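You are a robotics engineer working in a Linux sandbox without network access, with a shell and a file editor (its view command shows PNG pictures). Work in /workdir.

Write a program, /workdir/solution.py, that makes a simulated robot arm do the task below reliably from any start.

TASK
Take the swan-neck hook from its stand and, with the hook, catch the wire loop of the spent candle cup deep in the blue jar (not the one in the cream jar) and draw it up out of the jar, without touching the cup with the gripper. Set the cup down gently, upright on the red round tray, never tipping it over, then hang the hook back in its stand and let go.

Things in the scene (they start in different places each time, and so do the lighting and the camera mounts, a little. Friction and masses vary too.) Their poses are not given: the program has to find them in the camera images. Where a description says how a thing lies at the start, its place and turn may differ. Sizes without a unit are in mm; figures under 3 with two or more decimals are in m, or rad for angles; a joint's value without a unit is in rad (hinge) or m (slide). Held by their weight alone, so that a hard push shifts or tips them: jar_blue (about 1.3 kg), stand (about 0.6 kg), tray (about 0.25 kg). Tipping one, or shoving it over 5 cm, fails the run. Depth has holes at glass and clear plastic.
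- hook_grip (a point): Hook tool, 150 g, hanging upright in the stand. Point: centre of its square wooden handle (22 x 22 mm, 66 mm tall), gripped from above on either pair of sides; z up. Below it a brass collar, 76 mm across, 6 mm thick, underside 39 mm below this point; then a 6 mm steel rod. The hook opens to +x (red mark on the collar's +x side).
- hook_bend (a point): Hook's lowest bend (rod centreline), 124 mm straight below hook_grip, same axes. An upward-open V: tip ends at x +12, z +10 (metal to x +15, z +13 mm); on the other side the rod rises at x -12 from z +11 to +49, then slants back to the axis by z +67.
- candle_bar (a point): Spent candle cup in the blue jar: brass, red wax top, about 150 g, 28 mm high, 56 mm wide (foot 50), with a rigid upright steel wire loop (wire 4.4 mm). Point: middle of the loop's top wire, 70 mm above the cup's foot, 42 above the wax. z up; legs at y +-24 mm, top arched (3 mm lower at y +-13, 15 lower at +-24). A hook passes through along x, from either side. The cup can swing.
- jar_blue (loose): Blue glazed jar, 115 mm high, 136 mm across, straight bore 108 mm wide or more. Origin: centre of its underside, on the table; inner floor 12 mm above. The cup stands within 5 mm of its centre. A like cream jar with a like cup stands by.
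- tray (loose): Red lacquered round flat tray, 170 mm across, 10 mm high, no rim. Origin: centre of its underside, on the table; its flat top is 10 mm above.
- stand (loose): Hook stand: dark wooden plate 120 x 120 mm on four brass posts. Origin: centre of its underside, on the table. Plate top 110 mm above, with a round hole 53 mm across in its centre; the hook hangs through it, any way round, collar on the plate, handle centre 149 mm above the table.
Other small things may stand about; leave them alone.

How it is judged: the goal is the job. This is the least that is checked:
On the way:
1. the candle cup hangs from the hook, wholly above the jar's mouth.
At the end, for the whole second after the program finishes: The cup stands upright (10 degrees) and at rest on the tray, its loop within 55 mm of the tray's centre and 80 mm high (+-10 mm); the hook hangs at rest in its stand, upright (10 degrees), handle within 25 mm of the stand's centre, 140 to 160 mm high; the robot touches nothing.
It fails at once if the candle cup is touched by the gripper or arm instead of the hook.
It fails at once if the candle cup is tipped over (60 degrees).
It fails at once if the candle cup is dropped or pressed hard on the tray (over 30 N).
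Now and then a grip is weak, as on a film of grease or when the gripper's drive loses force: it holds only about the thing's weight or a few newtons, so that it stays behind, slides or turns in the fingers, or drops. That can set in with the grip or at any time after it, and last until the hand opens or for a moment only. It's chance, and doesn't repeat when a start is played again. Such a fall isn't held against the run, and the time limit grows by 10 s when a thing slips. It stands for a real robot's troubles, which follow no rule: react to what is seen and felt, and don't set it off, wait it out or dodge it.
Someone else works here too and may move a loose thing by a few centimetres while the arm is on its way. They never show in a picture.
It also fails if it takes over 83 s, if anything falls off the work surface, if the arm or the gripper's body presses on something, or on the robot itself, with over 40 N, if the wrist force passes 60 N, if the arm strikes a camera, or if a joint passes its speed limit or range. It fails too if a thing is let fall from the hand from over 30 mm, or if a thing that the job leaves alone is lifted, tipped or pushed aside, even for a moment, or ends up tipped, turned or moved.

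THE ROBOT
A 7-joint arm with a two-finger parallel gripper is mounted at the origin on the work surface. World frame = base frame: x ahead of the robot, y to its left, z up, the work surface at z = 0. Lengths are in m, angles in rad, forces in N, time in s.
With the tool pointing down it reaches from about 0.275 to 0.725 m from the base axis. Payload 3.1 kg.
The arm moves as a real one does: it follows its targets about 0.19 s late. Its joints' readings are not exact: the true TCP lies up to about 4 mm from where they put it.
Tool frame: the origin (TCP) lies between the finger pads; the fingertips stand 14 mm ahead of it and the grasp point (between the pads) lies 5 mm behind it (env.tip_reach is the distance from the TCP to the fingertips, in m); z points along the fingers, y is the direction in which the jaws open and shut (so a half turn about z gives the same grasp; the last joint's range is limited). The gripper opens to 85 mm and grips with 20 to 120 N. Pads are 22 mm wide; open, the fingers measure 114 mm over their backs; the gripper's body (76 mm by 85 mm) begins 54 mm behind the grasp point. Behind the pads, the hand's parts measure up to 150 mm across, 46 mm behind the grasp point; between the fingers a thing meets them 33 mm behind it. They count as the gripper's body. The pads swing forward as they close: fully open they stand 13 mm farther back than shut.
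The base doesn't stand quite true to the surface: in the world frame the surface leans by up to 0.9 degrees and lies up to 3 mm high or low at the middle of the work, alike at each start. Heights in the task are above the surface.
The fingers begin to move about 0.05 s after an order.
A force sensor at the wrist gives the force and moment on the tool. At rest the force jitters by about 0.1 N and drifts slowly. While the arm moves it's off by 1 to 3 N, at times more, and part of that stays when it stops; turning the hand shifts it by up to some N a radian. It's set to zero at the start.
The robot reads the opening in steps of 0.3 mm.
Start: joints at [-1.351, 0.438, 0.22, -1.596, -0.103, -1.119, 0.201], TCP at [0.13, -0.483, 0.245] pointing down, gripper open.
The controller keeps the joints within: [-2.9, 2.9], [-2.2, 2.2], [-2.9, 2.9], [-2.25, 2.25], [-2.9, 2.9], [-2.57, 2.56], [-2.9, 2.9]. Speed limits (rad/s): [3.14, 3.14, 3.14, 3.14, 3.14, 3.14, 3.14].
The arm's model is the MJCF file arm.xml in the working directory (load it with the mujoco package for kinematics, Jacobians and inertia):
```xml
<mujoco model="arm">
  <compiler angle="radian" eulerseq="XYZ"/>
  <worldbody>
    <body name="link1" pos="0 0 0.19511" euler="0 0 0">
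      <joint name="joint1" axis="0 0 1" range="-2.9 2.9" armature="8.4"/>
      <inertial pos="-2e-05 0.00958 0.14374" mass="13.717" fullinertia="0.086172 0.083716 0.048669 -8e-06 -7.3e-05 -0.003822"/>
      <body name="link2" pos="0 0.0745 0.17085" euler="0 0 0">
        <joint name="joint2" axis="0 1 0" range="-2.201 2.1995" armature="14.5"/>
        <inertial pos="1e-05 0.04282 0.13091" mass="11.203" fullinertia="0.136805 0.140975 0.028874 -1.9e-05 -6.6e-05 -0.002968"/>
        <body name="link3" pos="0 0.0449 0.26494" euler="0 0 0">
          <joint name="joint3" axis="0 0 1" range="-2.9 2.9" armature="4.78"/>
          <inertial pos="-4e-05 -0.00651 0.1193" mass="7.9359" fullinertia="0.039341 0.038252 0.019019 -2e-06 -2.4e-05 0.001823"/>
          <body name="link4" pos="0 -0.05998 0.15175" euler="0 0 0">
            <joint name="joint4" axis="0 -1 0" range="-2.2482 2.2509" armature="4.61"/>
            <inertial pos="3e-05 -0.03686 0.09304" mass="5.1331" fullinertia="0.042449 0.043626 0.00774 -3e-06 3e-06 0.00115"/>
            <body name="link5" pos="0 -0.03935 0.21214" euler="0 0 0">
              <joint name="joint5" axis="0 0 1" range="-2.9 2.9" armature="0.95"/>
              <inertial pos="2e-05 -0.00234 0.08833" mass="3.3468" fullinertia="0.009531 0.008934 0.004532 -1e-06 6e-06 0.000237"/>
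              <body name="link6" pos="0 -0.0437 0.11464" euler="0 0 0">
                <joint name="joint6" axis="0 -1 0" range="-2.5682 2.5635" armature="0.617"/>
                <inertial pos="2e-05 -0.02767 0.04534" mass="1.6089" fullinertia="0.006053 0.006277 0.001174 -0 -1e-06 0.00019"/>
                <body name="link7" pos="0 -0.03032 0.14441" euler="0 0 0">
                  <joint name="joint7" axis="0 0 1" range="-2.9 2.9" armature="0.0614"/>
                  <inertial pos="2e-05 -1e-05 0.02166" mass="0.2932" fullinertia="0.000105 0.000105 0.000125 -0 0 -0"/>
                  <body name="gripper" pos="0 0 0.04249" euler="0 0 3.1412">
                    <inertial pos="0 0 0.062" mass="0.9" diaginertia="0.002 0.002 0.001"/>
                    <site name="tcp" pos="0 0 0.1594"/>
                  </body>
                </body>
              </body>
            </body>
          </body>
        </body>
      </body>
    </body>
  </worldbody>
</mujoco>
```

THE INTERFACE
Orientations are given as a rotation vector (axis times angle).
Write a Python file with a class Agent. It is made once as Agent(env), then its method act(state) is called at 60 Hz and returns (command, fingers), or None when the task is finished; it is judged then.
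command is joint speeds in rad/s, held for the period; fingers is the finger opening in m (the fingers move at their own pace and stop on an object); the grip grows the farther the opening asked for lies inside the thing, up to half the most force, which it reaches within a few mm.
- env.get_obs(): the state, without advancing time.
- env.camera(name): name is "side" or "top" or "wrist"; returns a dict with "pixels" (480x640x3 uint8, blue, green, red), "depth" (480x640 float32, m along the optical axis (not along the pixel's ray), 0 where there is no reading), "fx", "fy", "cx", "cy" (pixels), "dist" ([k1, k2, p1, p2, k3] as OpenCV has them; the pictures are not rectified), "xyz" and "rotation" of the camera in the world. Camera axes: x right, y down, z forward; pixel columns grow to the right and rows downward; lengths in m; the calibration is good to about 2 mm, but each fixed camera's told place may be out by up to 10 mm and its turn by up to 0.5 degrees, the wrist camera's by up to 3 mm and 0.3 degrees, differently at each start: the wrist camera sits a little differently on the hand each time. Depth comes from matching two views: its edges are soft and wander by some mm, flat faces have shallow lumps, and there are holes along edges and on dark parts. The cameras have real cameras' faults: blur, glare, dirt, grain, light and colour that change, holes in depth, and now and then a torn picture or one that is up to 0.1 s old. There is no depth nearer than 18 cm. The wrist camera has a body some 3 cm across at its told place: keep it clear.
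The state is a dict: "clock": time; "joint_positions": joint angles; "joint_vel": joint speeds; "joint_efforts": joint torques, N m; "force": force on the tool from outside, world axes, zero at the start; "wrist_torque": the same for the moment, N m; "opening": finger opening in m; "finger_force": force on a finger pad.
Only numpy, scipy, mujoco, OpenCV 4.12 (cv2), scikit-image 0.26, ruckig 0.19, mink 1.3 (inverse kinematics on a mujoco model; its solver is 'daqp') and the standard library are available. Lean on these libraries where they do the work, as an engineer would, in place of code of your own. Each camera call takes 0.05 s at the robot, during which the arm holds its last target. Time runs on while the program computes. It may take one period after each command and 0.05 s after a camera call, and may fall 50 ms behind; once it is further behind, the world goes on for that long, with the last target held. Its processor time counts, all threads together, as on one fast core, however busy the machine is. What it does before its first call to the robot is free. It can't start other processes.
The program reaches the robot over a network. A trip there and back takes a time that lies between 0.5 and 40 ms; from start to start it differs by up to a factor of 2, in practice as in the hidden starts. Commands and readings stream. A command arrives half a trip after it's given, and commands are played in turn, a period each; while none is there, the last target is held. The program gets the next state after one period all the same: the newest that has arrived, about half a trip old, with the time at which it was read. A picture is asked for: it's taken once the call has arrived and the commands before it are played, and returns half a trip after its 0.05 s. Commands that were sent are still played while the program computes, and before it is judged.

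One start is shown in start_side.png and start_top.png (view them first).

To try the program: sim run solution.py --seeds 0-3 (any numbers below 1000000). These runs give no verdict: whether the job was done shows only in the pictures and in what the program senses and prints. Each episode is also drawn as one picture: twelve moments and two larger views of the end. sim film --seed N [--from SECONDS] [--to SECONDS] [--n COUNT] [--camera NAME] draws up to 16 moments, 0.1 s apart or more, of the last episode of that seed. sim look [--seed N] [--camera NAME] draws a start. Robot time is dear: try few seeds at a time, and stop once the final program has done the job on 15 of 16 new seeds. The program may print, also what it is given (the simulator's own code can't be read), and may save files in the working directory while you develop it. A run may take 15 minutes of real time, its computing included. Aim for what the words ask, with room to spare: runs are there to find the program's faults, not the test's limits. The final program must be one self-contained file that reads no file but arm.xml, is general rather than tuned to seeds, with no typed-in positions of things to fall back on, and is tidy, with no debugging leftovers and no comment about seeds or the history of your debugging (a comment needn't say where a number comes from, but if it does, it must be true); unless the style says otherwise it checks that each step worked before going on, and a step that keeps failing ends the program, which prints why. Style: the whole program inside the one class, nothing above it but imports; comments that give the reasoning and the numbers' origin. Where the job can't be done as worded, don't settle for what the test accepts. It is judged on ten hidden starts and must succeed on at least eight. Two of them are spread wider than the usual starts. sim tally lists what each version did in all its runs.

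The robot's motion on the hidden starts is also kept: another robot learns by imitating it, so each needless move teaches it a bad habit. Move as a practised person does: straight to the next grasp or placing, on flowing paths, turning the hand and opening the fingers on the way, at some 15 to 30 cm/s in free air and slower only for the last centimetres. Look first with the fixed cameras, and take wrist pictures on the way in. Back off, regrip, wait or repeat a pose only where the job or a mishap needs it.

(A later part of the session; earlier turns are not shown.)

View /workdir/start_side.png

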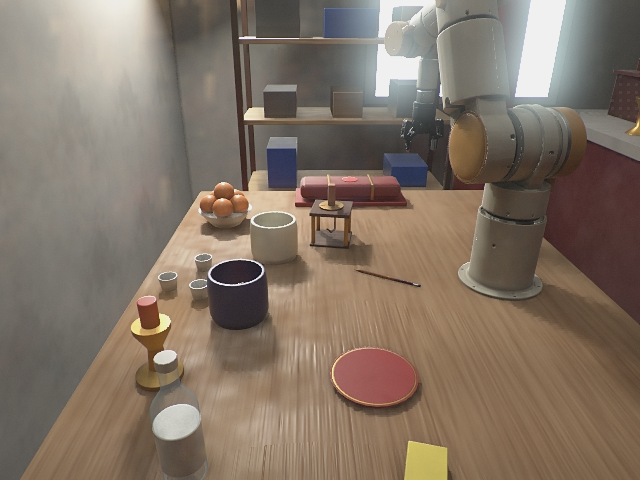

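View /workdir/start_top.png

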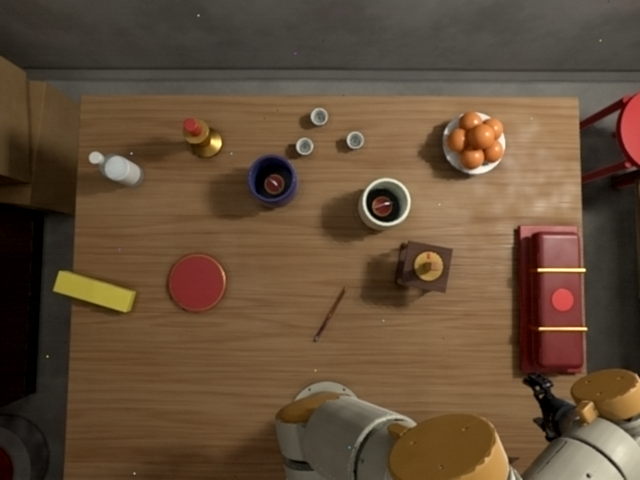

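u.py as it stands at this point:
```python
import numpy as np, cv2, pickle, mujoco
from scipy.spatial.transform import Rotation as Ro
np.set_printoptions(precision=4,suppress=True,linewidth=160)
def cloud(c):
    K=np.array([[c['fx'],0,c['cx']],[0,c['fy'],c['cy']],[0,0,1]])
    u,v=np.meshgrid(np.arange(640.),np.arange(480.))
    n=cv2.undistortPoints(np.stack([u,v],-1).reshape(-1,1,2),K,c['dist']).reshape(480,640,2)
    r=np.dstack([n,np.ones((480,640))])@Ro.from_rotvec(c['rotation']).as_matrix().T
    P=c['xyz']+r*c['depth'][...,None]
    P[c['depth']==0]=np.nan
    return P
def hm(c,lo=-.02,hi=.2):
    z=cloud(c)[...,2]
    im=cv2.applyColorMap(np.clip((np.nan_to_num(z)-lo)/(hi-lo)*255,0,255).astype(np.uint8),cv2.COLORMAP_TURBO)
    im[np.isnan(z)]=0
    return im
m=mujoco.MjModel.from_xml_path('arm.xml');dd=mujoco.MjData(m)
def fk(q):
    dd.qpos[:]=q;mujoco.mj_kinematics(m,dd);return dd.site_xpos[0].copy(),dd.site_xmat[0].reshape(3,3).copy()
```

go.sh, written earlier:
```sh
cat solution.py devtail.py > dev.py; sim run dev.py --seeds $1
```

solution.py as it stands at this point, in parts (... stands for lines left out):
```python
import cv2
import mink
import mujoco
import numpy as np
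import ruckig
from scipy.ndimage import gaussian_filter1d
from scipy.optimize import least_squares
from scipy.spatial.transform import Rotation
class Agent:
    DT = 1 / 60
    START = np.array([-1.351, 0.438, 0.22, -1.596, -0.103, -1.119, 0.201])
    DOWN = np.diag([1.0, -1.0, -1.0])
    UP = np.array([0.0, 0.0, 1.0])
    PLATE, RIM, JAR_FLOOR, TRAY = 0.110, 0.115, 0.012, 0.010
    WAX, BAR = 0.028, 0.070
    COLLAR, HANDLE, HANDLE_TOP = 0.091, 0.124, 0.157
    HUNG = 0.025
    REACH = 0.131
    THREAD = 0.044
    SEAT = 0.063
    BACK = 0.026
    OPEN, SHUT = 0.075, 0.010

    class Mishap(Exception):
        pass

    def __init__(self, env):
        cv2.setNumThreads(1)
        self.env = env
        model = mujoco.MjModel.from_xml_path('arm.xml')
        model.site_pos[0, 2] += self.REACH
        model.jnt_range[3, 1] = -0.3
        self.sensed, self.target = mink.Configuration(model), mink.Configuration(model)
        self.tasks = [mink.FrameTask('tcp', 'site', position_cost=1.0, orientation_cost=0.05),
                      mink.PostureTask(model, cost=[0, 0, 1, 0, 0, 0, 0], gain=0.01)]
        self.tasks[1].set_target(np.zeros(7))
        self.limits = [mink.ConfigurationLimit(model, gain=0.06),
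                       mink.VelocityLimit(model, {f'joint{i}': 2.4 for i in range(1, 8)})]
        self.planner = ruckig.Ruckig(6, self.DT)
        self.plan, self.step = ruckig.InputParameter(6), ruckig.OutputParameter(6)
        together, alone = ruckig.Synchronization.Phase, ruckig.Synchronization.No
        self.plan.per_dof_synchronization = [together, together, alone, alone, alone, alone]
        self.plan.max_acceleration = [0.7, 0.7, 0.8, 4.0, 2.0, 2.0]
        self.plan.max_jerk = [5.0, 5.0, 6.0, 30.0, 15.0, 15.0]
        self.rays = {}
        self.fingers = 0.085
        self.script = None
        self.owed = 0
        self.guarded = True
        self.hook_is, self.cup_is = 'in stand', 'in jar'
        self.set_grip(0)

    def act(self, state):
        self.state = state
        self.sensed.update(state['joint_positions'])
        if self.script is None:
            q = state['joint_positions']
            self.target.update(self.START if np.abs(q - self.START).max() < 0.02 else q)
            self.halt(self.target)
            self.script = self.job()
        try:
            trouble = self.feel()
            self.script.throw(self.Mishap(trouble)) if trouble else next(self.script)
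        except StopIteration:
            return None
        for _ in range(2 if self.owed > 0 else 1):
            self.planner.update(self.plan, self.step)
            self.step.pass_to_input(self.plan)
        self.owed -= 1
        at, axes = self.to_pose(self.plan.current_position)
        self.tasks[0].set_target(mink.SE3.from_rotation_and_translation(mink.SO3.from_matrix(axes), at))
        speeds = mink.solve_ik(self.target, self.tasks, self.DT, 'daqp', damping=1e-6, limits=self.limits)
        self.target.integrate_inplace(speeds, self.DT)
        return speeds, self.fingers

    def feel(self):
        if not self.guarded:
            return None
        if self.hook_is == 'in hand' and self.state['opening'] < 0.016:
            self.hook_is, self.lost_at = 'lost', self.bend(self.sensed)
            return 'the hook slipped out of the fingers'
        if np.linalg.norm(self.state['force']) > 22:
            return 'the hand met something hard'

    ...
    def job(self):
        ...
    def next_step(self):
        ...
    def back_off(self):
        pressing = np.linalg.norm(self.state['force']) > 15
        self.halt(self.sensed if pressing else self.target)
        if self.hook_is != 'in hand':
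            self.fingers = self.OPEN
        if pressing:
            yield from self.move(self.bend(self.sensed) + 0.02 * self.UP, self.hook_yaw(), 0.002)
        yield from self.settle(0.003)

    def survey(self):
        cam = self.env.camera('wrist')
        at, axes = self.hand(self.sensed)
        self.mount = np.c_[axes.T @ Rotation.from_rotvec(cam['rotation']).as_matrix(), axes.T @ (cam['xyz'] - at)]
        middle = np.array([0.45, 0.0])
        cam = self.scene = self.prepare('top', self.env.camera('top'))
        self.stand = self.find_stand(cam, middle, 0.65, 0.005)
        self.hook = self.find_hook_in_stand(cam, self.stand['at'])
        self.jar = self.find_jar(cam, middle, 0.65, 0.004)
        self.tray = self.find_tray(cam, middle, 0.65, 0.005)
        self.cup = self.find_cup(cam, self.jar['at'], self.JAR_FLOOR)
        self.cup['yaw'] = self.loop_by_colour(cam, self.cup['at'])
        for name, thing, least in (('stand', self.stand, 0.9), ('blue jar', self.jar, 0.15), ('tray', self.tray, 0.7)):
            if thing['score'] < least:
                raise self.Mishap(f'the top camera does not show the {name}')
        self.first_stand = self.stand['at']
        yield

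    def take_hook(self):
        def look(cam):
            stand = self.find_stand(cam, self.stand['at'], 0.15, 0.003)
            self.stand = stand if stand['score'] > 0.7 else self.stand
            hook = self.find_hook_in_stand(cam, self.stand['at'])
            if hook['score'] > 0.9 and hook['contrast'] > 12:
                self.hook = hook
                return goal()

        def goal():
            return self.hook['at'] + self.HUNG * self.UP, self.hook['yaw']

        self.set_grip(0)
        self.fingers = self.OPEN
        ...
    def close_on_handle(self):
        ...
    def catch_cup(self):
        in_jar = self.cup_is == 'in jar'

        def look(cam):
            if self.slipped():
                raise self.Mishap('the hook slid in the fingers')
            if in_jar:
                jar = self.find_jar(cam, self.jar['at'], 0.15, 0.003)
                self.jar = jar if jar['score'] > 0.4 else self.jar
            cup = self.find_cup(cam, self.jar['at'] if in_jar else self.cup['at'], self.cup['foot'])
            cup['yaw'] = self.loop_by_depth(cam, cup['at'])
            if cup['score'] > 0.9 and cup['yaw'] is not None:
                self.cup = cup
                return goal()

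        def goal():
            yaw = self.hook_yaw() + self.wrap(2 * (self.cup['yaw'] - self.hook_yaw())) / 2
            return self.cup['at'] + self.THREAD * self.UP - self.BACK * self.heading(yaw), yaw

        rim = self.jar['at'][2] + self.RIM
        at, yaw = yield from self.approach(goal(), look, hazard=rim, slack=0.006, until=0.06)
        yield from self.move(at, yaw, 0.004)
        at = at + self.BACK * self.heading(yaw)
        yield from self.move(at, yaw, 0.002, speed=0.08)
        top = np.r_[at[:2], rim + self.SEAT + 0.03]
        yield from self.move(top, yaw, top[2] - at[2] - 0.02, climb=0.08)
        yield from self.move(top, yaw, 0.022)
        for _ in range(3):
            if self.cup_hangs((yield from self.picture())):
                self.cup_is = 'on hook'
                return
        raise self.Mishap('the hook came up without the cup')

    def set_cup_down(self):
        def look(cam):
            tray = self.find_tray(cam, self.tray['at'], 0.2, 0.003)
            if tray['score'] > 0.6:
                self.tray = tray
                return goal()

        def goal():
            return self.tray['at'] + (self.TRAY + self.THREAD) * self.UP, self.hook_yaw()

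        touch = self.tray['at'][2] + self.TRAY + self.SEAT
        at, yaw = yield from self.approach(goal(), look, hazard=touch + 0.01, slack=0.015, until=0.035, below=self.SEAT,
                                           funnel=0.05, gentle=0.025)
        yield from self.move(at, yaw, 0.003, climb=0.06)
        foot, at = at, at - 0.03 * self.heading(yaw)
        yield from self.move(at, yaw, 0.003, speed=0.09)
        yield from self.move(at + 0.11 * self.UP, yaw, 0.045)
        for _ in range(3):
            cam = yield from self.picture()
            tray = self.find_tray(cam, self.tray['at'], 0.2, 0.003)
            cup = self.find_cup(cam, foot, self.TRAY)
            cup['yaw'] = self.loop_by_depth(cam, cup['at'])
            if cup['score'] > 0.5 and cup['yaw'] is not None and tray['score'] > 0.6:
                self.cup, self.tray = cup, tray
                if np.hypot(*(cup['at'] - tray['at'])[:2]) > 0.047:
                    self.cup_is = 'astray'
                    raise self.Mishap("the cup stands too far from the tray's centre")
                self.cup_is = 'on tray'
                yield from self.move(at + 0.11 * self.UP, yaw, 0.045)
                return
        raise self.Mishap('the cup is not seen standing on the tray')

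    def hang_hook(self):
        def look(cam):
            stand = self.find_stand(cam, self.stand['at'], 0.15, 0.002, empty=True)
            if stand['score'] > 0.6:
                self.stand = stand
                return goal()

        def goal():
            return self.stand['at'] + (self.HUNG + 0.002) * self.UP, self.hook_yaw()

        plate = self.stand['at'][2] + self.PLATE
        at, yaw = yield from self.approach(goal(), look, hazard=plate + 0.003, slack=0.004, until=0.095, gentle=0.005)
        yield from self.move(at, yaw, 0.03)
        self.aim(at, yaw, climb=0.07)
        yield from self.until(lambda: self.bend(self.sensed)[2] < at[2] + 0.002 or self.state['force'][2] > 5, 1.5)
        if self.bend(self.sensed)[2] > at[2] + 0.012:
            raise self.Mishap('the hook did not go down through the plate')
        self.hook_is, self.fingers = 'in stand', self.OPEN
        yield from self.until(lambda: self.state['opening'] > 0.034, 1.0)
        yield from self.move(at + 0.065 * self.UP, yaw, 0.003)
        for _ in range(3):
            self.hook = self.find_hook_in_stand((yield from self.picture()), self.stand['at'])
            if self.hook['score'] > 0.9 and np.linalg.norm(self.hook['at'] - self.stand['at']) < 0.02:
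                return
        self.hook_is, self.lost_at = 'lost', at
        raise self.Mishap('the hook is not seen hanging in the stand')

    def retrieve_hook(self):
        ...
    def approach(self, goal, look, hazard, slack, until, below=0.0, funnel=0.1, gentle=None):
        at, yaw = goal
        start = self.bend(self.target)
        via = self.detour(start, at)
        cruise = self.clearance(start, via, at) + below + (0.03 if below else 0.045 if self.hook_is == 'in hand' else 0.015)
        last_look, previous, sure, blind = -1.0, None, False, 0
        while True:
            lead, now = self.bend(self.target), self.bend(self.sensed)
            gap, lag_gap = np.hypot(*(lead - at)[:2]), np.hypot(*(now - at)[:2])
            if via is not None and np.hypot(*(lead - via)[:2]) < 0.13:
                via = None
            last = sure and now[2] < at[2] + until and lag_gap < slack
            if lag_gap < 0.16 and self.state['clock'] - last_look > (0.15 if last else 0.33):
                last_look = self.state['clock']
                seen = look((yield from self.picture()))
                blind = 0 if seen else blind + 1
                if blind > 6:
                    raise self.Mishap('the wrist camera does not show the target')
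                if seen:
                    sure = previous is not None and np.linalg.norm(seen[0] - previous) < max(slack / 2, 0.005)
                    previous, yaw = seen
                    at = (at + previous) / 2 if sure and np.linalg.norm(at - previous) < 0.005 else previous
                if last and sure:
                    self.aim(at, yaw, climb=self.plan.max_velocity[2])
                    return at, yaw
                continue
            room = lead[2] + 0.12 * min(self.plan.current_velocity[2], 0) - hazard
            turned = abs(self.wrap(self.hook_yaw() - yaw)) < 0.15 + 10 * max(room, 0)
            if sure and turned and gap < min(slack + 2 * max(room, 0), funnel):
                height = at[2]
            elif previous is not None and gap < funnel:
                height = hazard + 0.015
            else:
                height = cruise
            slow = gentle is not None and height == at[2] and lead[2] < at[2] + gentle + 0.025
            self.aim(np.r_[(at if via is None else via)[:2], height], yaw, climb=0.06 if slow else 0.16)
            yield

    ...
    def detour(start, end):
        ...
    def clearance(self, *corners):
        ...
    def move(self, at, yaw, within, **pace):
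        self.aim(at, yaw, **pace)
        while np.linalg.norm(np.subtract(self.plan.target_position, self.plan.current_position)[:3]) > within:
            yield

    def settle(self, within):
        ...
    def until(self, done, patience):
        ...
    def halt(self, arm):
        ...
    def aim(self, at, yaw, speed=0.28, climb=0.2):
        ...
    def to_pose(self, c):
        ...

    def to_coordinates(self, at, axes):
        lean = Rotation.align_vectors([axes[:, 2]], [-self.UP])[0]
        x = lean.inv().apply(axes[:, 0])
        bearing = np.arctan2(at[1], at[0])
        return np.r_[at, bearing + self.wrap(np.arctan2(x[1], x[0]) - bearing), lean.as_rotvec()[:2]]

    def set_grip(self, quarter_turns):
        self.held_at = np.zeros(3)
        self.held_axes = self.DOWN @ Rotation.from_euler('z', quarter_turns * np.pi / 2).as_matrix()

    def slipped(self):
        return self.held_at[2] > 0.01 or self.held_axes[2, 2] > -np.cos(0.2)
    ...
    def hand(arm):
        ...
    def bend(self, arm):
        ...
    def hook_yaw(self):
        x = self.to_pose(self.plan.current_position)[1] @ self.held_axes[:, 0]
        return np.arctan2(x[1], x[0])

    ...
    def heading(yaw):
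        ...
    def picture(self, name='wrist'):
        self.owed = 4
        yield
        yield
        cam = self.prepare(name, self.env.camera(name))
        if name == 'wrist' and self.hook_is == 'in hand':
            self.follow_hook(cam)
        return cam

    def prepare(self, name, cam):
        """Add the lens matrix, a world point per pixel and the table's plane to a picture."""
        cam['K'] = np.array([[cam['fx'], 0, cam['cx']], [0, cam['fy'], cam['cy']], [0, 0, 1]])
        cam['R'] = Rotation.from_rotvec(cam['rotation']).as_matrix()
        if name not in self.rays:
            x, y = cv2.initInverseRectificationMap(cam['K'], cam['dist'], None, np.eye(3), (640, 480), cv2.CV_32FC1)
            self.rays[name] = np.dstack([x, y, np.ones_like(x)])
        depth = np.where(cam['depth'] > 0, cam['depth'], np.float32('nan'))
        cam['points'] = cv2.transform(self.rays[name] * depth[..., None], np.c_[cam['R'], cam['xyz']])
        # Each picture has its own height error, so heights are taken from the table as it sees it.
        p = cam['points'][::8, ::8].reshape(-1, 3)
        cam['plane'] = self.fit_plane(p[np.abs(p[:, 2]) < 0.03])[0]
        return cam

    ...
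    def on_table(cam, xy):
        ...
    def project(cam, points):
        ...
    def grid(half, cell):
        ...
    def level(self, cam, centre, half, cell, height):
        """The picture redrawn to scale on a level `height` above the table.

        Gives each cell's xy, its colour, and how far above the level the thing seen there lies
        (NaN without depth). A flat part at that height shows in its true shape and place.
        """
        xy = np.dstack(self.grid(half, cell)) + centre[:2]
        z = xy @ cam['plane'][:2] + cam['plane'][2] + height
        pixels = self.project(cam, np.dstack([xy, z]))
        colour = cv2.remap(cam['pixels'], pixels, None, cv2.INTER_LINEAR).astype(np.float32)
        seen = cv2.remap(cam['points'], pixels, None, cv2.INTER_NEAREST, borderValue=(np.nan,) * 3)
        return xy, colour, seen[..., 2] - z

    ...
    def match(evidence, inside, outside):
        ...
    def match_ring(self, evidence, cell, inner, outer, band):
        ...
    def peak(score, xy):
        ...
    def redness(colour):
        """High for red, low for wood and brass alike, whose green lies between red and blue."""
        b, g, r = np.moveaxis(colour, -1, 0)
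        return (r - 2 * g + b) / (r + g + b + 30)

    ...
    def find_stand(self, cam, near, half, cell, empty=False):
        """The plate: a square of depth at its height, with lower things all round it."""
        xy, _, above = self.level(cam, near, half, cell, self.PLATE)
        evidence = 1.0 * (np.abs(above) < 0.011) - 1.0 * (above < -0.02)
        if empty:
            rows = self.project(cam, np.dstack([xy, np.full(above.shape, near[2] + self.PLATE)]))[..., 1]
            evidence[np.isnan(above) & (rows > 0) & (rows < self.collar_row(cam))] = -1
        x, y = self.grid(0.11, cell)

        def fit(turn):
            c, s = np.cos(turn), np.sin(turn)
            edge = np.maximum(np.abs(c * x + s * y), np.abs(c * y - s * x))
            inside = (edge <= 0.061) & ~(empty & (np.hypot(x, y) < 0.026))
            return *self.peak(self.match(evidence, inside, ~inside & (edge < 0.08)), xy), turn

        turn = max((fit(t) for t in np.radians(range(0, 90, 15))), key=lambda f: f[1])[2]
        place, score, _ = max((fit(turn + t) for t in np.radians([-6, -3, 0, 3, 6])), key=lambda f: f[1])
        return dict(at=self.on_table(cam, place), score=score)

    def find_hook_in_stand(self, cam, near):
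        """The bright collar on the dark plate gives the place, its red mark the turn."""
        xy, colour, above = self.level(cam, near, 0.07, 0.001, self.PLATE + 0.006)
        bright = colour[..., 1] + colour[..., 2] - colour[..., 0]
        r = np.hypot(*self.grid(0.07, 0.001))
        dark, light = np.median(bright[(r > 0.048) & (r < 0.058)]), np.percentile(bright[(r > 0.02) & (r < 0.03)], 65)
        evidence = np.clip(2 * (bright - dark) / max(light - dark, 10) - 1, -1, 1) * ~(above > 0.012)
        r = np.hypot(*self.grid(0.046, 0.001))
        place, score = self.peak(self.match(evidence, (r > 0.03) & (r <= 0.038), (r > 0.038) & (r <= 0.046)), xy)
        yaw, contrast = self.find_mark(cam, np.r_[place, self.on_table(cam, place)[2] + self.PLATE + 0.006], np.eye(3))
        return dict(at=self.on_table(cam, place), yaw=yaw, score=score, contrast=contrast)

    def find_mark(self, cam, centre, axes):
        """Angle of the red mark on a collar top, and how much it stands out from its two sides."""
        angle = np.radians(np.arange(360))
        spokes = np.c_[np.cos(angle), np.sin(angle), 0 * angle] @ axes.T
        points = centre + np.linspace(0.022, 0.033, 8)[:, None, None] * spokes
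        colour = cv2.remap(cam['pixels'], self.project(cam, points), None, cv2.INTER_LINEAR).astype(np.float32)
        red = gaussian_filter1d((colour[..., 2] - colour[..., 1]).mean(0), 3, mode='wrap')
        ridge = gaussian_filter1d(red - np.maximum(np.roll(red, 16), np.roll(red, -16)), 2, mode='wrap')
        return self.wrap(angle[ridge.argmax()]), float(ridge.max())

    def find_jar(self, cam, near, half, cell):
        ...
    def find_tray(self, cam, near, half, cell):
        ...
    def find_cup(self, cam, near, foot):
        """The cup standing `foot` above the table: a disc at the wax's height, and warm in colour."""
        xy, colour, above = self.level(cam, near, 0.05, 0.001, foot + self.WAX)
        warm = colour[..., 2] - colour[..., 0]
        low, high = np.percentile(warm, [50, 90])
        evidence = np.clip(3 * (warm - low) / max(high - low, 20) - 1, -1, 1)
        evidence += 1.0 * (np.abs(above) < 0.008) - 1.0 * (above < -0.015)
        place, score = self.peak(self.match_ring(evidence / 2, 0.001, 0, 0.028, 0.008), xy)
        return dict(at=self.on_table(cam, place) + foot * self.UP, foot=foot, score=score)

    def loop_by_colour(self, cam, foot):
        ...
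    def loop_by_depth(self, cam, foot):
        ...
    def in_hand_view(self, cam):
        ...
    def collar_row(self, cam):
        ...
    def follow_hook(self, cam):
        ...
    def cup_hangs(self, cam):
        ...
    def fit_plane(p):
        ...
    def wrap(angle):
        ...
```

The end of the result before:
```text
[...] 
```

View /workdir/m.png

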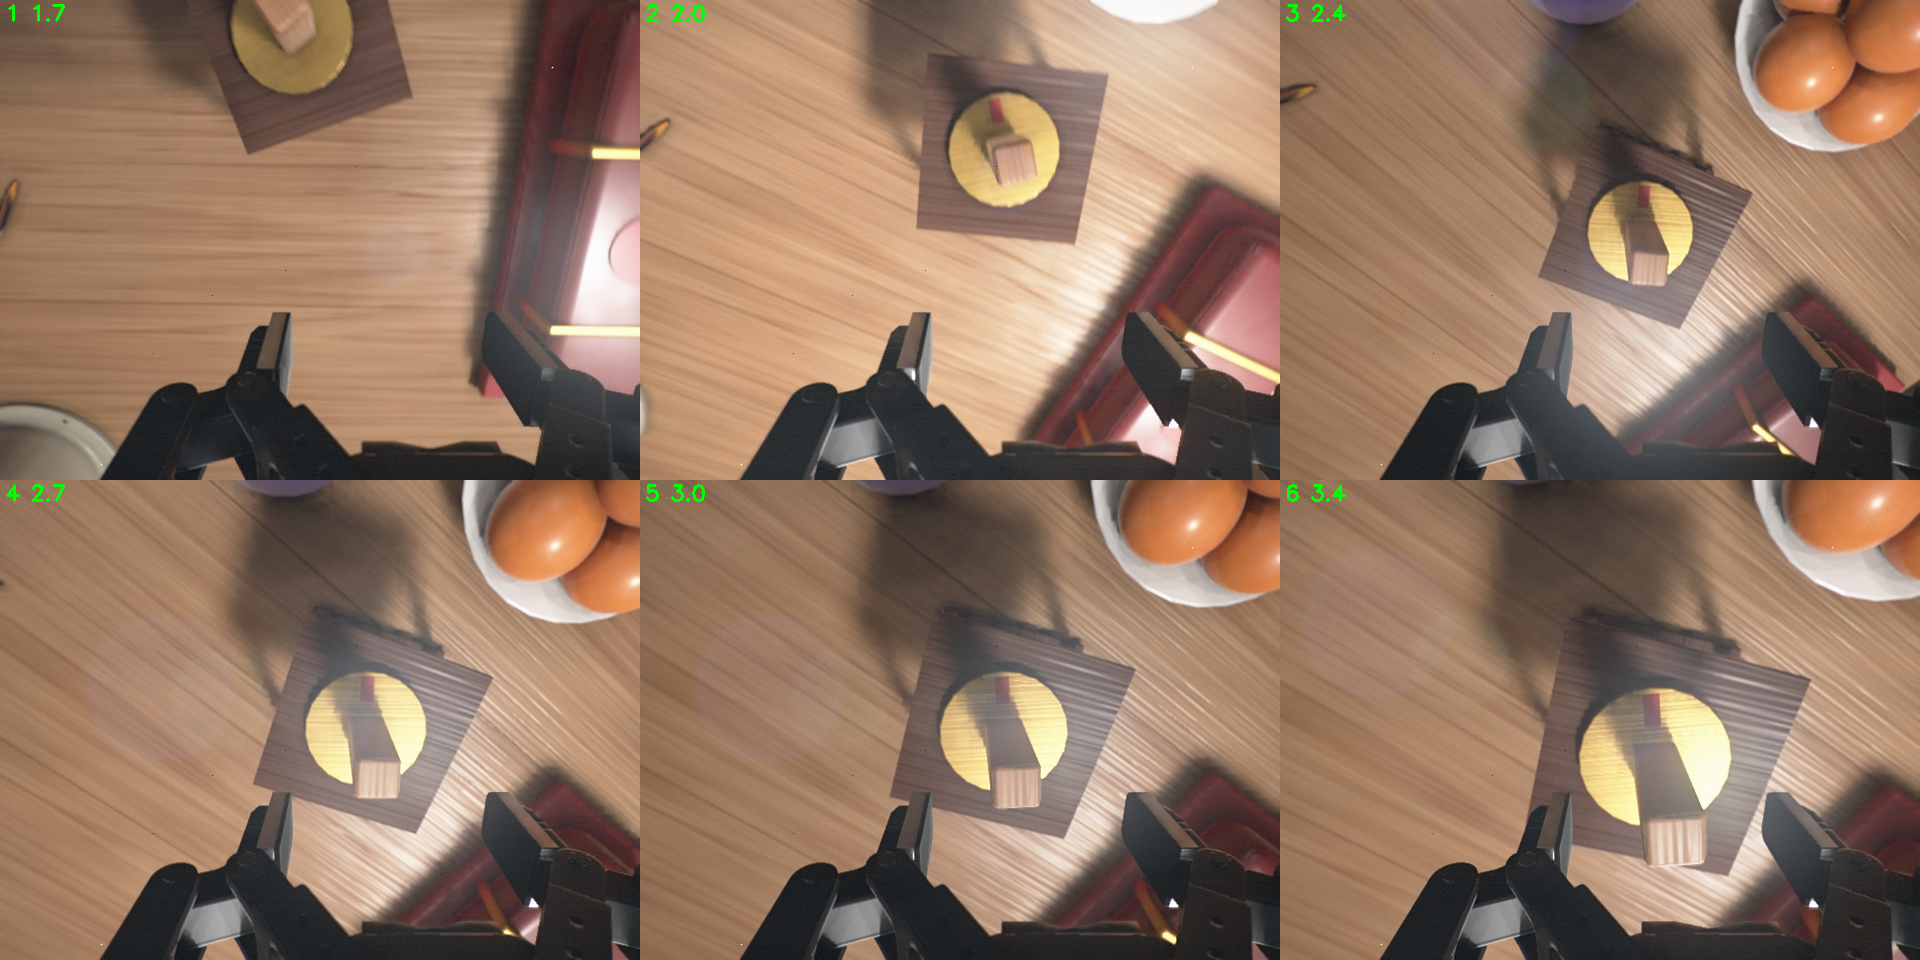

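```bash
cd /workdir; cat > t11.py <<'E'
from u import *
from solution import Agent
from scipy.ndimage import gaussian_filter1d as gf
import glob
a=Agent(None)
F={'rg':lambda b,g,r:(r-g)/250,'n':lambda b,g,r:(r-g)/(r+g+20),'red':lambda b,g,r:(r-2*g+b)/(r+g+b+30),'mag':lambda b,g,r:(r-1.5*g+.5*b)/(r+g+100),'hue':lambda b,g,r:(r-g)/(r-np.minimum(b,g)+25).clip(25)}
def ev(c,at):
    an=np.radians(np.arange(360));P=at+[0,0,.116]+np.linspace(.022,.033,8)[:,None,None]*np.c_[np.cos(an),np.sin(an),0*an]
    col=cv2.remap(c['pixels'],a.project(c,P),None,1).astype(np.float32);o=''
    for k,f in F.items():
        red=gf(f(*np.moveaxis(col,-1,0)).mean(0),3,mode='wrap');rd=gf(red-np.maximum(np.roll(red,16),np.roll(red,-16)),2,mode='wrap')
        i=rd.argmax();o+=f' | {k} {(i+180)%360-180:4d} {rd[i]:.3f} {np.roll(rd,-i)[25:-25].max():.3f}'
    return o
for i in range(12):
    c=a.prepare('top',pickle.load(open(f'data/s{i}.pkl','rb'))['top']);s=a.find_stand(c,np.array([.45,0]),.65,.005);print('T',ev(c,a.find_hook_in_stand(c,s['at'])['at']))
for f in sorted(glob.glob('runs/*.pkl')+glob.glob('old/*.pkl')):
    log,pics=pickle.load(open(f,'rb'));print(f)
    for i,c in enumerate(pics):
        if c['phase'] not in('survey','take_hook') or c['st']['finger_force']>5 or i>4:continue
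        a.prepare(c['name'],c);s=a.find_stand(c,np.array([.45,0]),.65,.005) if i==0 else a.find_stand(c,s['at'],.15,.003)
        print(i,ev(c,a.find_hook_in_stand(c,s['at'])['at']))
E
python t11.py
```

```text
T  | rg   28 0.026 0.003 | n   28 0.051 0.008 | red   29 0.022 0.011 | mag   28 0.030 0.009 | hue   28 0.055 0.021
T  | rg   -5 0.022 0.002 | n   -4 0.045 0.013 | red  -90 0.014 0.012 | mag   -6 0.023 0.006 | hue   -6 0.048 0.017
T  | rg    5 0.015 0.001 | n    8 0.053 0.003 | red  -88 0.017 0.007 | mag    7 0.022 0.008 | hue    6 0.035 0.020
T  | rg   45 0.013 0.006 | n   50 0.042 0.006 | red  -72 0.019 0.011 | mag   52 0.018 0.013 | hue   52 0.030 0.030
T  | rg   57 0.007 0.004 | n   53 0.050 0.002 | red   55 0.033 0.003 | mag   55 0.029 0.002 | hue   57 0.033 0.005
T  | rg  -26 0.030 0.010 | n -121 0.041 0.037 | red  -26 0.033 0.007 | mag  -26 0.030 0.006 | hue  -27 0.048 0.017
T  | rg   34 0.020 0.004 | n   36 0.043 0.005 | red   37 0.024 0.004 | mag   36 0.028 0.004 | hue   36 0.060 0.013
T  | rg  -32 0.020 -0.000 | n  -34 0.051 0.008 | red  -38 0.018 0.005 | mag  -36 0.026 0.004 | hue  -37 0.039 0.005
T  | rg    0 0.093 0.011 | n    0 0.062 0.009 | red  -90 0.033 0.016 | mag    0 0.038 0.020 | hue    0 0.167 0.053
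T  | rg   44 0.024 0.013 | n   45 0.048 0.010 | red   45 0.019 0.008 | mag   45 0.029 0.003 | hue   45 0.052 0.011
T  | rg   -1 0.106 0.016 | n   -1 0.078 0.009 | red   -2 0.032 0.018 | mag   -2 0.053 0.014 | hue   -1 0.178 0.039
T  | rg   15 0.025 0.002 | n   15 0.023 0.002 | red   15 0.017 0.004 | mag   15 0.019 0.003 | hue   15 0.056 0.009
old/1410235.pkl
0  | rg   28 0.026 0.003 | n   28 0.051 0.008 | red   29 0.022 0.011 | mag   28 0.030 0.009 | hue   28 0.055 0.021
1  | rg   28 0.333 0.027 | n   28 0.199 0.018 | red   28 0.239 0.013 | mag   28 0.222 0.014 | hue   28 0.641 0.039
2  | rg   29 0.310 0.021 | n   29 0.180 0.012 | red   28 0.197 0.016 | mag   28 0.192 0.014 | hue   28 0.655 0.056
3  | rg   28 0.350 0.060 | n   28 0.208 0.037 | red   28 0.223 0.020 | mag   28 0.218 0.027 | hue   28 0.678 0.096
old/1410236.pkl
0  | rg   57 0.007 0.004 | n   53 0.050 0.002 | red   55 0.033 0.003 | mag   55 0.029 0.002 | hue   57 0.033 0.005
1  | rg   53 0.153 0.013 | n   53 0.168 0.015 | red   53 0.199 0.023 | mag   53 0.161 0.017 | hue   53 0.289 0.040
2  | rg   51 0.178 0.002 | n   51 0.250 0.006 | red   51 0.304 0.015 | mag   51 0.227 0.008 | hue   51 0.414 0.020
3  | rg   52 0.257 0.005 | n   52 0.272 0.012 | red   52 0.326 0.007 | mag   52 0.263 0.007 | hue   52 0.451 0.011
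old/1419153.pkl
0  | rg   45 0.013 0.006 | n   50 0.042 0.006 | red  -72 0.019 0.011 | mag   52 0.018 0.013 | hue   52 0.030 0.030
1  | rg   48 0.217 0.021 | n   48 0.177 0.014 | red   47 0.198 0.005 | mag   47 0.182 0.003 | hue   49 0.365 0.043
2  | rg   45 0.237 0.014 | n   47 0.218 0.012 | red   47 0.266 0.023 | mag   47 0.223 0.018 | hue   47 0.434 0.040
3  | rg   45 0.180 0.022 | n   47 0.212 0.031 | red   47 0.265 0.040 | mag   47 0.214 0.033 | hue   47 0.418 0.078
4  | rg   46 0.138 0.007 | n   47 0.093 0.007 | red   47 0.105 0.008 | mag   47 0.100 0.005 | hue   47 0.377 0.038
old/1419154.pkl
0  | rg   -5 0.022 0.002 | n   -4 0.045 0.013 | red  -90 0.014 0.012 | mag   -6 0.023 0.006 | hue   -6 0.048 0.017
1  | rg   -7 0.284 0.006 | n   -6 0.218 0.004 | red   -7 0.283 0.002 | mag   -7 0.237 0.002 | hue   -7 0.434 0.006
2  | rg   -6 0.336 0.019 | n   -6 0.256 0.007 | red   -6 0.317 0.020 | mag   -6 0.269 0.014 | hue   -6 0.454 0.042
3  | rg   -7 0.367 0.009 | n   -6 0.288 0.009 | red   -6 0.348 0.004 | mag   -6 0.296 0.004 | hue   -7 0.477 0.009
old/1419156.pkl
0  | rg   34 0.020 0.004 | n   36 0.043 0.005 | red   37 0.024 0.004 | mag   36 0.028 0.004 | hue   36 0.060 0.013
1  | rg   33 0.023 0.004 | n   33 0.031 0.002 | red   34 0.027 0.001 | mag   34 0.022 0.001 | hue   34 0.039 0.003
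2  | rg   35 0.162 0.005 | n   35 0.304 0.004 | red   35 0.378 0.014 | mag   35 0.257 0.009 | hue   35 0.392 0.012
3  | rg   34 0.164 0.007 | n   35 0.314 0.010 | red   35 0.390 0.020 | mag   35 0.264 0.014 | hue   35 0.395 0.032
4  | rg   35 0.164 0.008 | n   35 0.344 0.019 | red   35 0.420 0.022 | mag   35 0.277 0.018 | hue   35 0.401 0.037
old/1423079.pkl
0  | rg  -26 0.030 0.010 | n -121 0.041 0.037 | red  -26 0.033 0.007 | mag  -26 0.030 0.006 | hue  -27 0.048 0.017
1  | rg  -26 0.261 0.025 | n  -26 0.163 0.012 | red  -26 0.202 0.012 | mag  -26 0.184 0.011 | hue  -26 0.490 0.034
2  | rg  -26 0.299 0.010 | n  -26 0.195 0.004 | red  -26 0.251 0.010 | mag  -26 0.220 0.003 | hue  -26 0.464 0.011
3  | rg  -26 0.373 0.008 | n  -26 0.237 0.019 | red  -26 0.300 0.010 | mag  -26 0.259 0.011 | hue  -26 0.482 0.018
old/1423398.pkl
0  | rg    0 0.093 0.011 | n    0 0.062 0.009 | red  -90 0.033 0.016 | mag    0 0.038 0.020 | hue    0 0.167 0.053
1  | rg   -3 0.145 0.007 | n   -3 0.097 0.002 | red   -2 0.102 0.009 | mag   -3 0.095 0.006 | hue   -3 0.202 0.024
2  | rg    0 0.395 0.004 | n    0 0.277 0.005 | red    0 0.335 0.009 | mag    0 0.296 0.007 | hue   -1 0.592 0.017
3  | rg   -1 0.407 0.015 | n   -1 0.294 0.007 | red   -1 0.351 0.017 | mag   -1 0.308 0.012 | hue   -1 0.596 0.038
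4  | rg   -2 0.425 0.006 | n   -2 0.301 0.007 | red   -2 0.356 0.004 | mag   -2 0.315 0.005 | hue   -2 0.595 0.009
runs/145671e.pkl
0  | rg    1 0.092 0.009 | n    1 0.065 0.008 | red  -89 0.034 0.014 | mag    1 0.039 0.020 | hue    1 0.159 0.051
1  | rg   -6 0.070 0.011 | n   -6 0.045 0.005 | red   -4 0.029 0.004 | mag   -5 0.034 0.004 | hue   -4 0.071 0.013
2  | rg   -1 0.390 0.009 | n    0 0.271 0.008 | red   -1 0.328 0.018 | mag   -1 0.290 0.011 | hue   -1 0.588 0.031
3  | rg   -2 0.428 0.007 | n   -1 0.289 0.008 | red   -2 0.343 0.005 | mag   -2 0.307 0.006 | hue   -2 0.601 0.014
4  | rg   -1 0.426 0.015 | n   -1 0.283 0.023 | red   -1 0.343 0.009 | mag   -1 0.304 0.011 | hue   -1 0.592 0.018
runs/1456788.pkl
0  | rg  -33 0.016 0.001 | n  -34 0.049 0.007 | red  -40 0.015 0.002 | mag  -36 0.022 0.002 | hue  -38 0.033 -0.000
1  | rg  -33 0.307 0.004 | n  -33 0.215 0.005 | red  -33 0.269 0.003 | mag  -33 0.234 0.004 | hue  -33 0.448 0.006
2  | rg  -33 0.351 0.013 | n  -33 0.272 0.007 | red  -33 0.323 0.009 | mag  -33 0.275 0.008 | hue  -33 0.442 0.021
3  | rg  -32 0.384 0.010 | n  -32 0.283 0.011 | red  -32 0.341 0.008 | mag  -32 0.291 0.008 | hue  -32 0.456 0.012
4  | rg  -32 0.386 0.010 | n  -32 0.277 0.021 | red  -32 0.339 0.010 | mag  -32 0.288 0.012 | hue  -32 0.454 0.012
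runs/14567ab.pkl
0  | rg   45 0.022 0.021 | n   45 0.040 0.015 | red   46 0.008 0.005 | mag   46 0.022 0.005 | hue   46 0.041 0.028
1  | rg   60 0.016 0.004 | n   64 0.015 0.003 | red   56 0.014 0.001 | mag   60 0.027 0.002 | hue   63 0.048 0.006
2  | rg   37 0.103 0.015 | n   39 0.162 0.009 | red   39 0.214 0.020 | mag   39 0.169 0.014 | hue   39 0.374 0.046
3  | rg   37 0.046 0.008 | n   39 0.140 0.005 | red   40 0.182 0.003 | mag   40 0.141 0.001 | hue   39 0.322 0.006
4  | rg   34 0.051 0.007 | n   36 0.062 0.012 | red   39 0.079 0.009 | mag   38 0.073 0.009 | hue   38 0.289 0.044
runs/14567cb.pkl
0  | rg   -2 0.115 0.015 | n   -2 0.077 0.008 | red   -3 0.034 0.016 | mag   -2 0.055 0.012 | hue   -2 0.203 0.036
1  | rg   -7 0.024 0.018 | n   -6 0.040 0.009 | red   -5 0.066 0.003 | mag   -6 0.046 0.003 | hue   -6 0.025 0.007
2  | rg   -2 0.390 0.015 | n   -2 0.282 0.001 | red   -2 0.343 0.011 | mag   -2 0.299 0.004 | hue   -2 0.564 0.012
3  | rg   -3 0.413 0.020 | n   -3 0.305 0.034 | red   -3 0.367 0.019 | mag   -3 0.319 0.021 | hue   -3 0.576 0.040
4  | rg   -2 0.398 0.012 | n   -2 0.305 0.020 | red   -3 0.371 0.011 | mag   -2 0.318 0.011 | hue   -3 0.545 0.022
```

```bash
cd /workdir; python - <<'E'
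s=open('solution.py').read()
def rep(a,b,n=1):
    global s
    assert s.count(a)>=1,a
    s=s.replace(a,b)
rep('''        self.planner = ruckig.Ruckig(6, self.DT)
        self.plan, self.step = ruckig.InputParameter(6), ruckig.OutputParameter(6)
        together, alone = ruckig.Synchronization.Phase, ruckig.Synchronization.No
        self.plan.per_dof_synchronization = [together, together, alone, alone, alone, alone]
        self.plan.max_acceleration = [0.7, 0.7, 0.8, 4.0, 2.0, 2.0]
        self.plan.max_jerk = [5.0, 5.0, 6.0, 30.0, 15.0, 15.0]
''','''        self.across = self.Profile([0.7, 0.7], [5.0, 5.0])
        self.height = self.Profile([0.8], [6.0])
        self.turn = self.Profile([4.0, 2.0, 2.0], [30.0, 15.0, 15.0])
''')
rep('''    def __init__(self, env):''','''    class Profile:
        """Jerk-limited motion of a group of coordinates, whose goal may change at any moment."""

        def __init__(self, acceleration, jerk):
            n = len(jerk)
            self.ruckig, self.now, self.next = ruckig.Ruckig(n, 1 / 60), ruckig.InputParameter(n), ruckig.OutputParameter(n)
            self.now.synchronization = ruckig.Synchronization.Phase
            self.now.max_acceleration, self.now.max_jerk, self.now.max_velocity = acceleration, jerk, [0.1] * n

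        at = property(lambda self: np.array(self.now.current_position))
        speed = property(lambda self: np.array(self.now.current_velocity))
        left = property(lambda self: np.array(self.now.target_position) - self.at)

        def put(self, at):
            self.now.current_position = self.now.target_position = at
            self.now.current_velocity = self.now.current_acceleration = [0.0] * len(at)

        def head_for(self, goal, speeds):
            self.now.target_position, self.now.max_velocity = goal, speeds

        def brake(self):
            self.now.target_position = self.at + 0.25 * self.speed

        def advance(self):
            self.ruckig.update(self.now, self.next)
            self.next.pass_to_input(self.now)

    def __init__(self, env):''')
rep('''            self.planner.update(self.plan, self.step)
            self.step.pass_to_input(self.plan)
''','''            for profile in (self.across, self.height, self.turn):
                profile.advance()
''')
rep("at, axes = self.to_pose(self.plan.current_position)","at, axes = self.planned()")
rep("            self.halt(self.target)\n","            self.restart_from(self.target)\n")
rep('''        self.halt(self.sensed if pressing else self.target)
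''','''        for profile in (self.across, self.height, self.turn):
            profile.brake()
''')
rep('''        if pressing:
''','''        if pressing:
            self.restart_from(self.sensed)
''')
i=s.index("    def halt(");j=s.index("    def set_grip(")
s=s[:i]+'''    def restart_from(self, arm):
        at, axes = self.hand(arm)
        self.across.put(at[:2])
        self.height.put(at[2:])
        self.turn.put(self.turn_of(at, axes))

    def aim(self, at, yaw, speed=0.28, climb=0.2):
        axes = Rotation.from_euler('z', yaw).as_matrix() @ self.held_axes.T
        self.aim_hand(at - axes @ self.held_at, axes, speed, climb)

    def aim_hand(self, at, axes, speed=0.28, climb=0.2):
        way = np.abs(at[:2] - self.across.at) + 1e-6
        self.across.head_for(at[:2], [speed * way.max() / np.hypot(*way)] * 2)
        self.height.head_for(at[2:], [climb])
        self.turn.head_for(self.turn_of(at, axes), [1.2, 0.8, 0.8])

    def planned(self):
        yaw, *lean = self.turn.at
        axes = (Rotation.from_rotvec([*lean, 0]) * Rotation.from_euler('z', yaw)).as_matrix() @ self.DOWN
        return np.r_[self.across.at, self.height.at], axes

    def turn_of(self, at, axes):
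        lean = Rotation.align_vectors([axes[:, 2]], [-self.UP])[0]
        x = lean.inv().apply(axes[:, 0])
        bearing = np.arctan2(at[1], at[0])
        return np.r_[bearing + self.wrap(np.arctan2(x[1], x[0]) - bearing), lean.as_rotvec()[:2]]

    def twist(self, at, yaw):
        """How far the hand is turned from facing outward when the hook is at `at` with this yaw."""
        x = Rotation.from_euler('z', yaw).apply(self.held_axes[0])
        return self.wrap(np.arctan2(x[1], x[0]) - np.arctan2(at[1], at[0]))

    def easy_yaw(self, at):
        """The hook's present yaw, changed only as far as the last joint's range asks at `at`."""
        twist = self.twist(at, self.hook_yaw())
        return self.hook_yaw() + np.clip(twist, -self.TWIST, self.TWIST) - twist

'''+s[j:]
rep("    OPEN, SHUT","    TWIST = 2.4\n    OPEN, SHUT")
rep("self.to_pose(self.plan.current_position)[1]","self.planned()[1]")
rep("np.linalg.norm(np.subtract(self.plan.target_position, self.plan.current_position)[:3])","np.linalg.norm(np.r_[self.across.left, self.height.left])")
rep("self.aim(at, yaw, climb=self.plan.max_velocity[2])","self.aim(at, yaw, climb=climb)")
rep("self.plan.current_velocity[2]","self.height.speed[0]")
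rep('''            self.aim(np.r_[(at if via is None else via)[:2], height], yaw, climb=0.06 if slow else 0.16)''','''            climb = 0.06 if slow else 0.17
            self.aim(np.r_[(at if via is None else via)[:2], height], yaw, climb=climb)''')
rep("(self.TRAY + self.THREAD) * self.UP, self.hook_yaw()","(self.TRAY + self.THREAD) * self.UP, yaw")
rep("        touch = self.tray","        yaw = self.easy_yaw(self.tray['at'])\n        touch = self.tray")
rep("(self.HUNG + 0.002) * self.UP, self.hook_yaw()","(self.HUNG + 0.002) * self.UP, yaw")
rep("        plate = self.stand","        yaw = self.easy_yaw(self.stand['at'])\n        plate = self.stand")
rep('''            yaw = self.hook_yaw() + self.wrap(2 * (self.cup['yaw'] - self.hook_yaw())) / 2
            return''','''            yaw = min((self.cup['yaw'], self.cup['yaw'] + np.pi), key=effort)
            return''')
rep('''        rim = self.jar''','''        def effort(yaw):
            return abs(self.wrap(yaw - self.hook_yaw())) + 10 * max(abs(self.twist(self.cup['at'], yaw)) - self.TWIST, 0)

        rim = self.jar''')
rep('''            if hook['score'] > 0.9 and hook['contrast'] > 12:
                self.hook = hook
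                return goal()

        def goal():
            return self.hook['at'] + self.HUNG * self.UP, self.hook['yaw']

        self.set_grip(0)
''','''            if hook['score'] < 0.8:
                return None
            if hook['marked']:
                self.hook = hook
            elif self.hook['marked']:
                self.hook['at'] = hook['at']
            else:
                hidden = hook['at'] - cam['xyz']
                self.hook['yaw'] = np.arctan2(hidden[1], hidden[0])
                return None
            return goal()

        def goal():
            return self.hook['at'] + self.HUNG * self.UP, self.hook['yaw']

        self.set_grip(0)
        twist = self.twist(self.hook['at'], self.hook['yaw'])
        if abs(twist) > self.TWIST:
            self.set_grip(np.sign(twist))
''')
rep("yaw, contrast = self.find_mark(","yaw, marked = self.find_mark(")
rep("contrast=contrast","marked=marked")
rep('''        red = gaussian_filter1d((colour[..., 2] - colour[..., 1]).mean(0), 3, mode='wrap')''','''        b, g, r = np.moveaxis(colour, -1, 0)
        red = gaussian_filter1d(((r - g) / (np.maximum(r - np.minimum(b, g), 0) + 25)).mean(0), 3, mode='wrap')''')
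rep("float(ridge.max())","ridge.max() > 0.15")
# hidden cells
rep('''        return xy, colour, seen[..., 2] - z
''','''        above = seen[..., 2] - z
        u, v = np.moveaxis(pixels, -1, 0)
        above[(u < 0) | (u > 639) | (v < 0) | (v > 479) | (np.isnan(above) & (v > cam['hand_row']))] = np.inf
        return xy, colour, above
''')
rep('''            rows = self.project(cam, np.dstack([xy, np.full(above.shape, near[2] + self.PLATE)]))[..., 1]
            evidence[np.isnan(above) & (rows > 0) & (rows < self.collar_row(cam))] = -1
''','''            evidence -= np.isnan(above)
''')
rep("        cam['K'] =","        cam['hand_row'] = 480\n        cam['K'] =")
rep("            self.follow_hook(cam)\n","            self.follow_hook(cam)\n            cam['hand_row'] = self.collar_row(cam)\n")
rep('''        evidence += 1.0 * (np.abs(above) < 0.008) - 1.0 * (above < -0.015)
''','''        evidence += 1.0 * (np.abs(above) < 0.008) - 1.0 * (above < -0.015)
        evidence[above > 0.05] = 0
''')
rep('''        if np.linalg.norm(self.state['force']) > 22:''','''        if self.load > 20:''')
rep('''        self.sensed.update(state['joint_positions'])
''','''        self.sensed.update(state['joint_positions'])
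        self.forces = self.forces[-2:] + [np.linalg.norm(state['force'])]
        self.load = np.median(self.forces)
''')
rep("pressing = np.linalg.norm(self.state['force']) > 15","pressing = self.load > 15")
rep("        self.owed = 0\n","        self.owed = 0\n        self.forces = []\n")
rep("        self.first_stand =","        self.hook['marked'] = False\n        self.first_stand =")
open('solution.py','w').write(s)
E
python - <<'E'
from u import *
from solution import Agent
a=Agent(None)
for k in(0,1,-1):
    a.set_grip(k);print(k,a.twist([1,0,0],2.5),a.twist([1,0,0],-2.5))
E
mv runs/* old/; sh go.sh 11-18
```

```text
0 2.5 -2.5
1 0.9292036732051034 2.2123889803846897
-1 -2.21238898038469 -0.9292036732051034
seed 11: ran (19.35 s, 0.21 s of it while the program computed)
  peaks (forces smoothed over 0.04 s; joint_speed as a share of its limit): {'wrist_N': 8.95, 'joint_speed': 0.3}
  printed:
    ID 1471994
seed 12: ran (17.92 s, 0.12 s of it while the program computed)
  peaks (forces smoothed over 0.04 s; joint_speed as a share of its limit): {'wrist_N': 6.14, 'joint_speed': 0.34}
  printed:
    ID 14719b3
seed 13: stopped at 4.67 s: the program stopped with an error, or used up its computing time (4.67 s, 0.15 s of it while the program computed)
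  peaks (forces smoothed over 0.04 s; joint_speed as a share of its limit): {'wrist_N': 1.49, 'joint_speed': 0.29}
  printed:
    Traceback (most recent call last):
      File "/workdir/dev.py", line 724, in act
        try: r=Base.act(s,st)
               ~~~~~~~~^^^^^^
      File "/workdir/dev.py", line 99, in act
        profile.advance()
        ~~~~~~~~~~~~~~~^^
      File "/workdir/dev.py", line 55, in advance
        self.ruckig.update(self.now, self.next)
        ~~~~~~~~~~~~~~~~~~^^^^^^^^^^^^^^^^^^^^^
    ruckig.RuckigError: 
    [ruckig] error in step 2 in dof: 0 for t sync: 0.018841 input: 
    inp.synchronization = Synchronization.Phase
    inp.current_position = [0.3788389070953234, 0.3909203335396117]
    inp.current_velocity = [-0.0008874824748181326, -0.0004078727692085295]
    inp.current_acceleration = [0.09420628826241553, 0.03023190125138177]
    inp.target_position = [0.3788333333333334, 0.3909166666666667]
    inp.target_velocity = [0, 0]
    inp.target_acceleration = [0, 0]
    inp.max_velocity = [0.2283154010670441, 0.2283154010670441]
    inp.max_acceleration = [0.7, 0.7]
    inp.max_jerk = [5, 5]
    inp.max_position = [inf, inf]
    inp.min_position = [-inf, -inf]
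    
    ID 14719ef
seed 14: ran (21.09 s, 0.21 s of it while the program computed)
  peaks (forces smoothed over 0.04 s; joint_speed as a share of its limit): {'wrist_N': 6.86, 'joint_speed': 0.48}
  printed:
    ID 1471953
seed 15: stopped at 22.22 s: the program stopped with an error, or used up its computing time (22.22 s, 0.09 s of it while the program computed)
  peaks (forces smoothed over 0.04 s; joint_speed as a share of its limit): {'wrist_N': 7.78, 'joint_speed': 0.52}
  printed:
    Traceback (most recent call last):
      File "/workdir/dev.py", line 729, in act
        s.dd=1; s.dump()
                ~~~~~~^^
      File "/workdir/dev.py", line 720, in dump
        with open(f'runs/{s.id}.pkl','wb') as f: pickle.dump((s.log,s.pics),f)
                                                 ~~~~~~~~~~~^^^^^^^^^^^^^^^^^^
    OSError: [Errno 27] File too large
    ID 147351c
    4.5 s, g: the hook slid in the fingers
    5.1 s, g: the hook slipped out of the fingers
seed 16: ran (21.39 s, 0.13 s of it while the program computed)
  peaks (forces smoothed over 0.04 s; joint_speed as a share of its limit): {'wrist_N': 6.94, 'joint_speed': 0.43}; upsets: ['tray was moved 20 mm at 12.5 s']
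  printed:
    ID 1476883
seed 17: ran (18.14 s, 0.09 s of it while the program computed)
  peaks (forces smoothed over 0.04 s; joint_speed as a share of its limit): {'wrist_N': 5.31, 'joint_speed': 0.4}
  printed:
    ID 147715e
seed 18: stopped at 6.10 s: the program stopped with an error, or used up its computing time (6.1 s, 0.12 s of it while the program computed)
  peaks (forces smoothed over 0.04 s; joint_speed as a share of its limit): {'wrist_N': 8.91, 'joint_speed': 0.23}
  printed:
    Traceback (most recent call last):
      File "/workdir/dev.py", line 724, in act
        try: r=Base.act(s,st)
               ~~~~~~~~^^^^^^
      File "/workdir/dev.py", line 99, in act
        profile.advance()
        ~~~~~~~~~~~~~~~^^
      File "/workdir/dev.py", line 55, in advance
        self.ruckig.update(self.now, self.next)
        ~~~~~~~~~~~~~~~~~~^^^^^^^^^^^^^^^^^^^^^
    ruckig.RuckigError: 
    [ruckig] error in step 2 in dof: 0 for t sync: 0.029731 input: 
    inp.synchronization = Synchronization.Phase
    inp.current_position = [0.458090849619829, 0.1824854720713399]
    inp.current_velocity = [-0.002209870375768334, 0.002209868906402468]
    inp.current_acceleration = [0.1486563276745506, -0.1486562782529749]
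    inp.target_position = [0.4580689488721824, 0.1825073727971434]
    inp.target_velocity = [0, 0]
    inp.target_acceleration = [0, 0]
    inp.max_velocity = [0.1979899931550307, 0.1979899931550307]
    inp.max_acceleration = [0.7, 0.7]
    inp.max_jerk = [5, 5]
    inp.max_position = [inf, inf]
    inp.min_position = [-inf, -inf]
    
    ID 1477751
seed 11 drawn, picture: /workdir/pics/film_35_11.png
seed 12 drawn, picture: /workdir/pics/film_35_12.png
seed 13 drawn, picture: /workdir/pics/film_35_13.png
seed 14 drawn, picture: /workdir/pics/film_35_14.png
seed 15 drawn, picture: /workdir/pics/film_35_15.png
seed 16 drawn, picture: /workdir/pics/film_35_16.png
seed 17 drawn, picture: /workdir/pics/film_35_17.png
seed 18 drawn, picture: /workdir/pics/film_35_18.png
8 run
```

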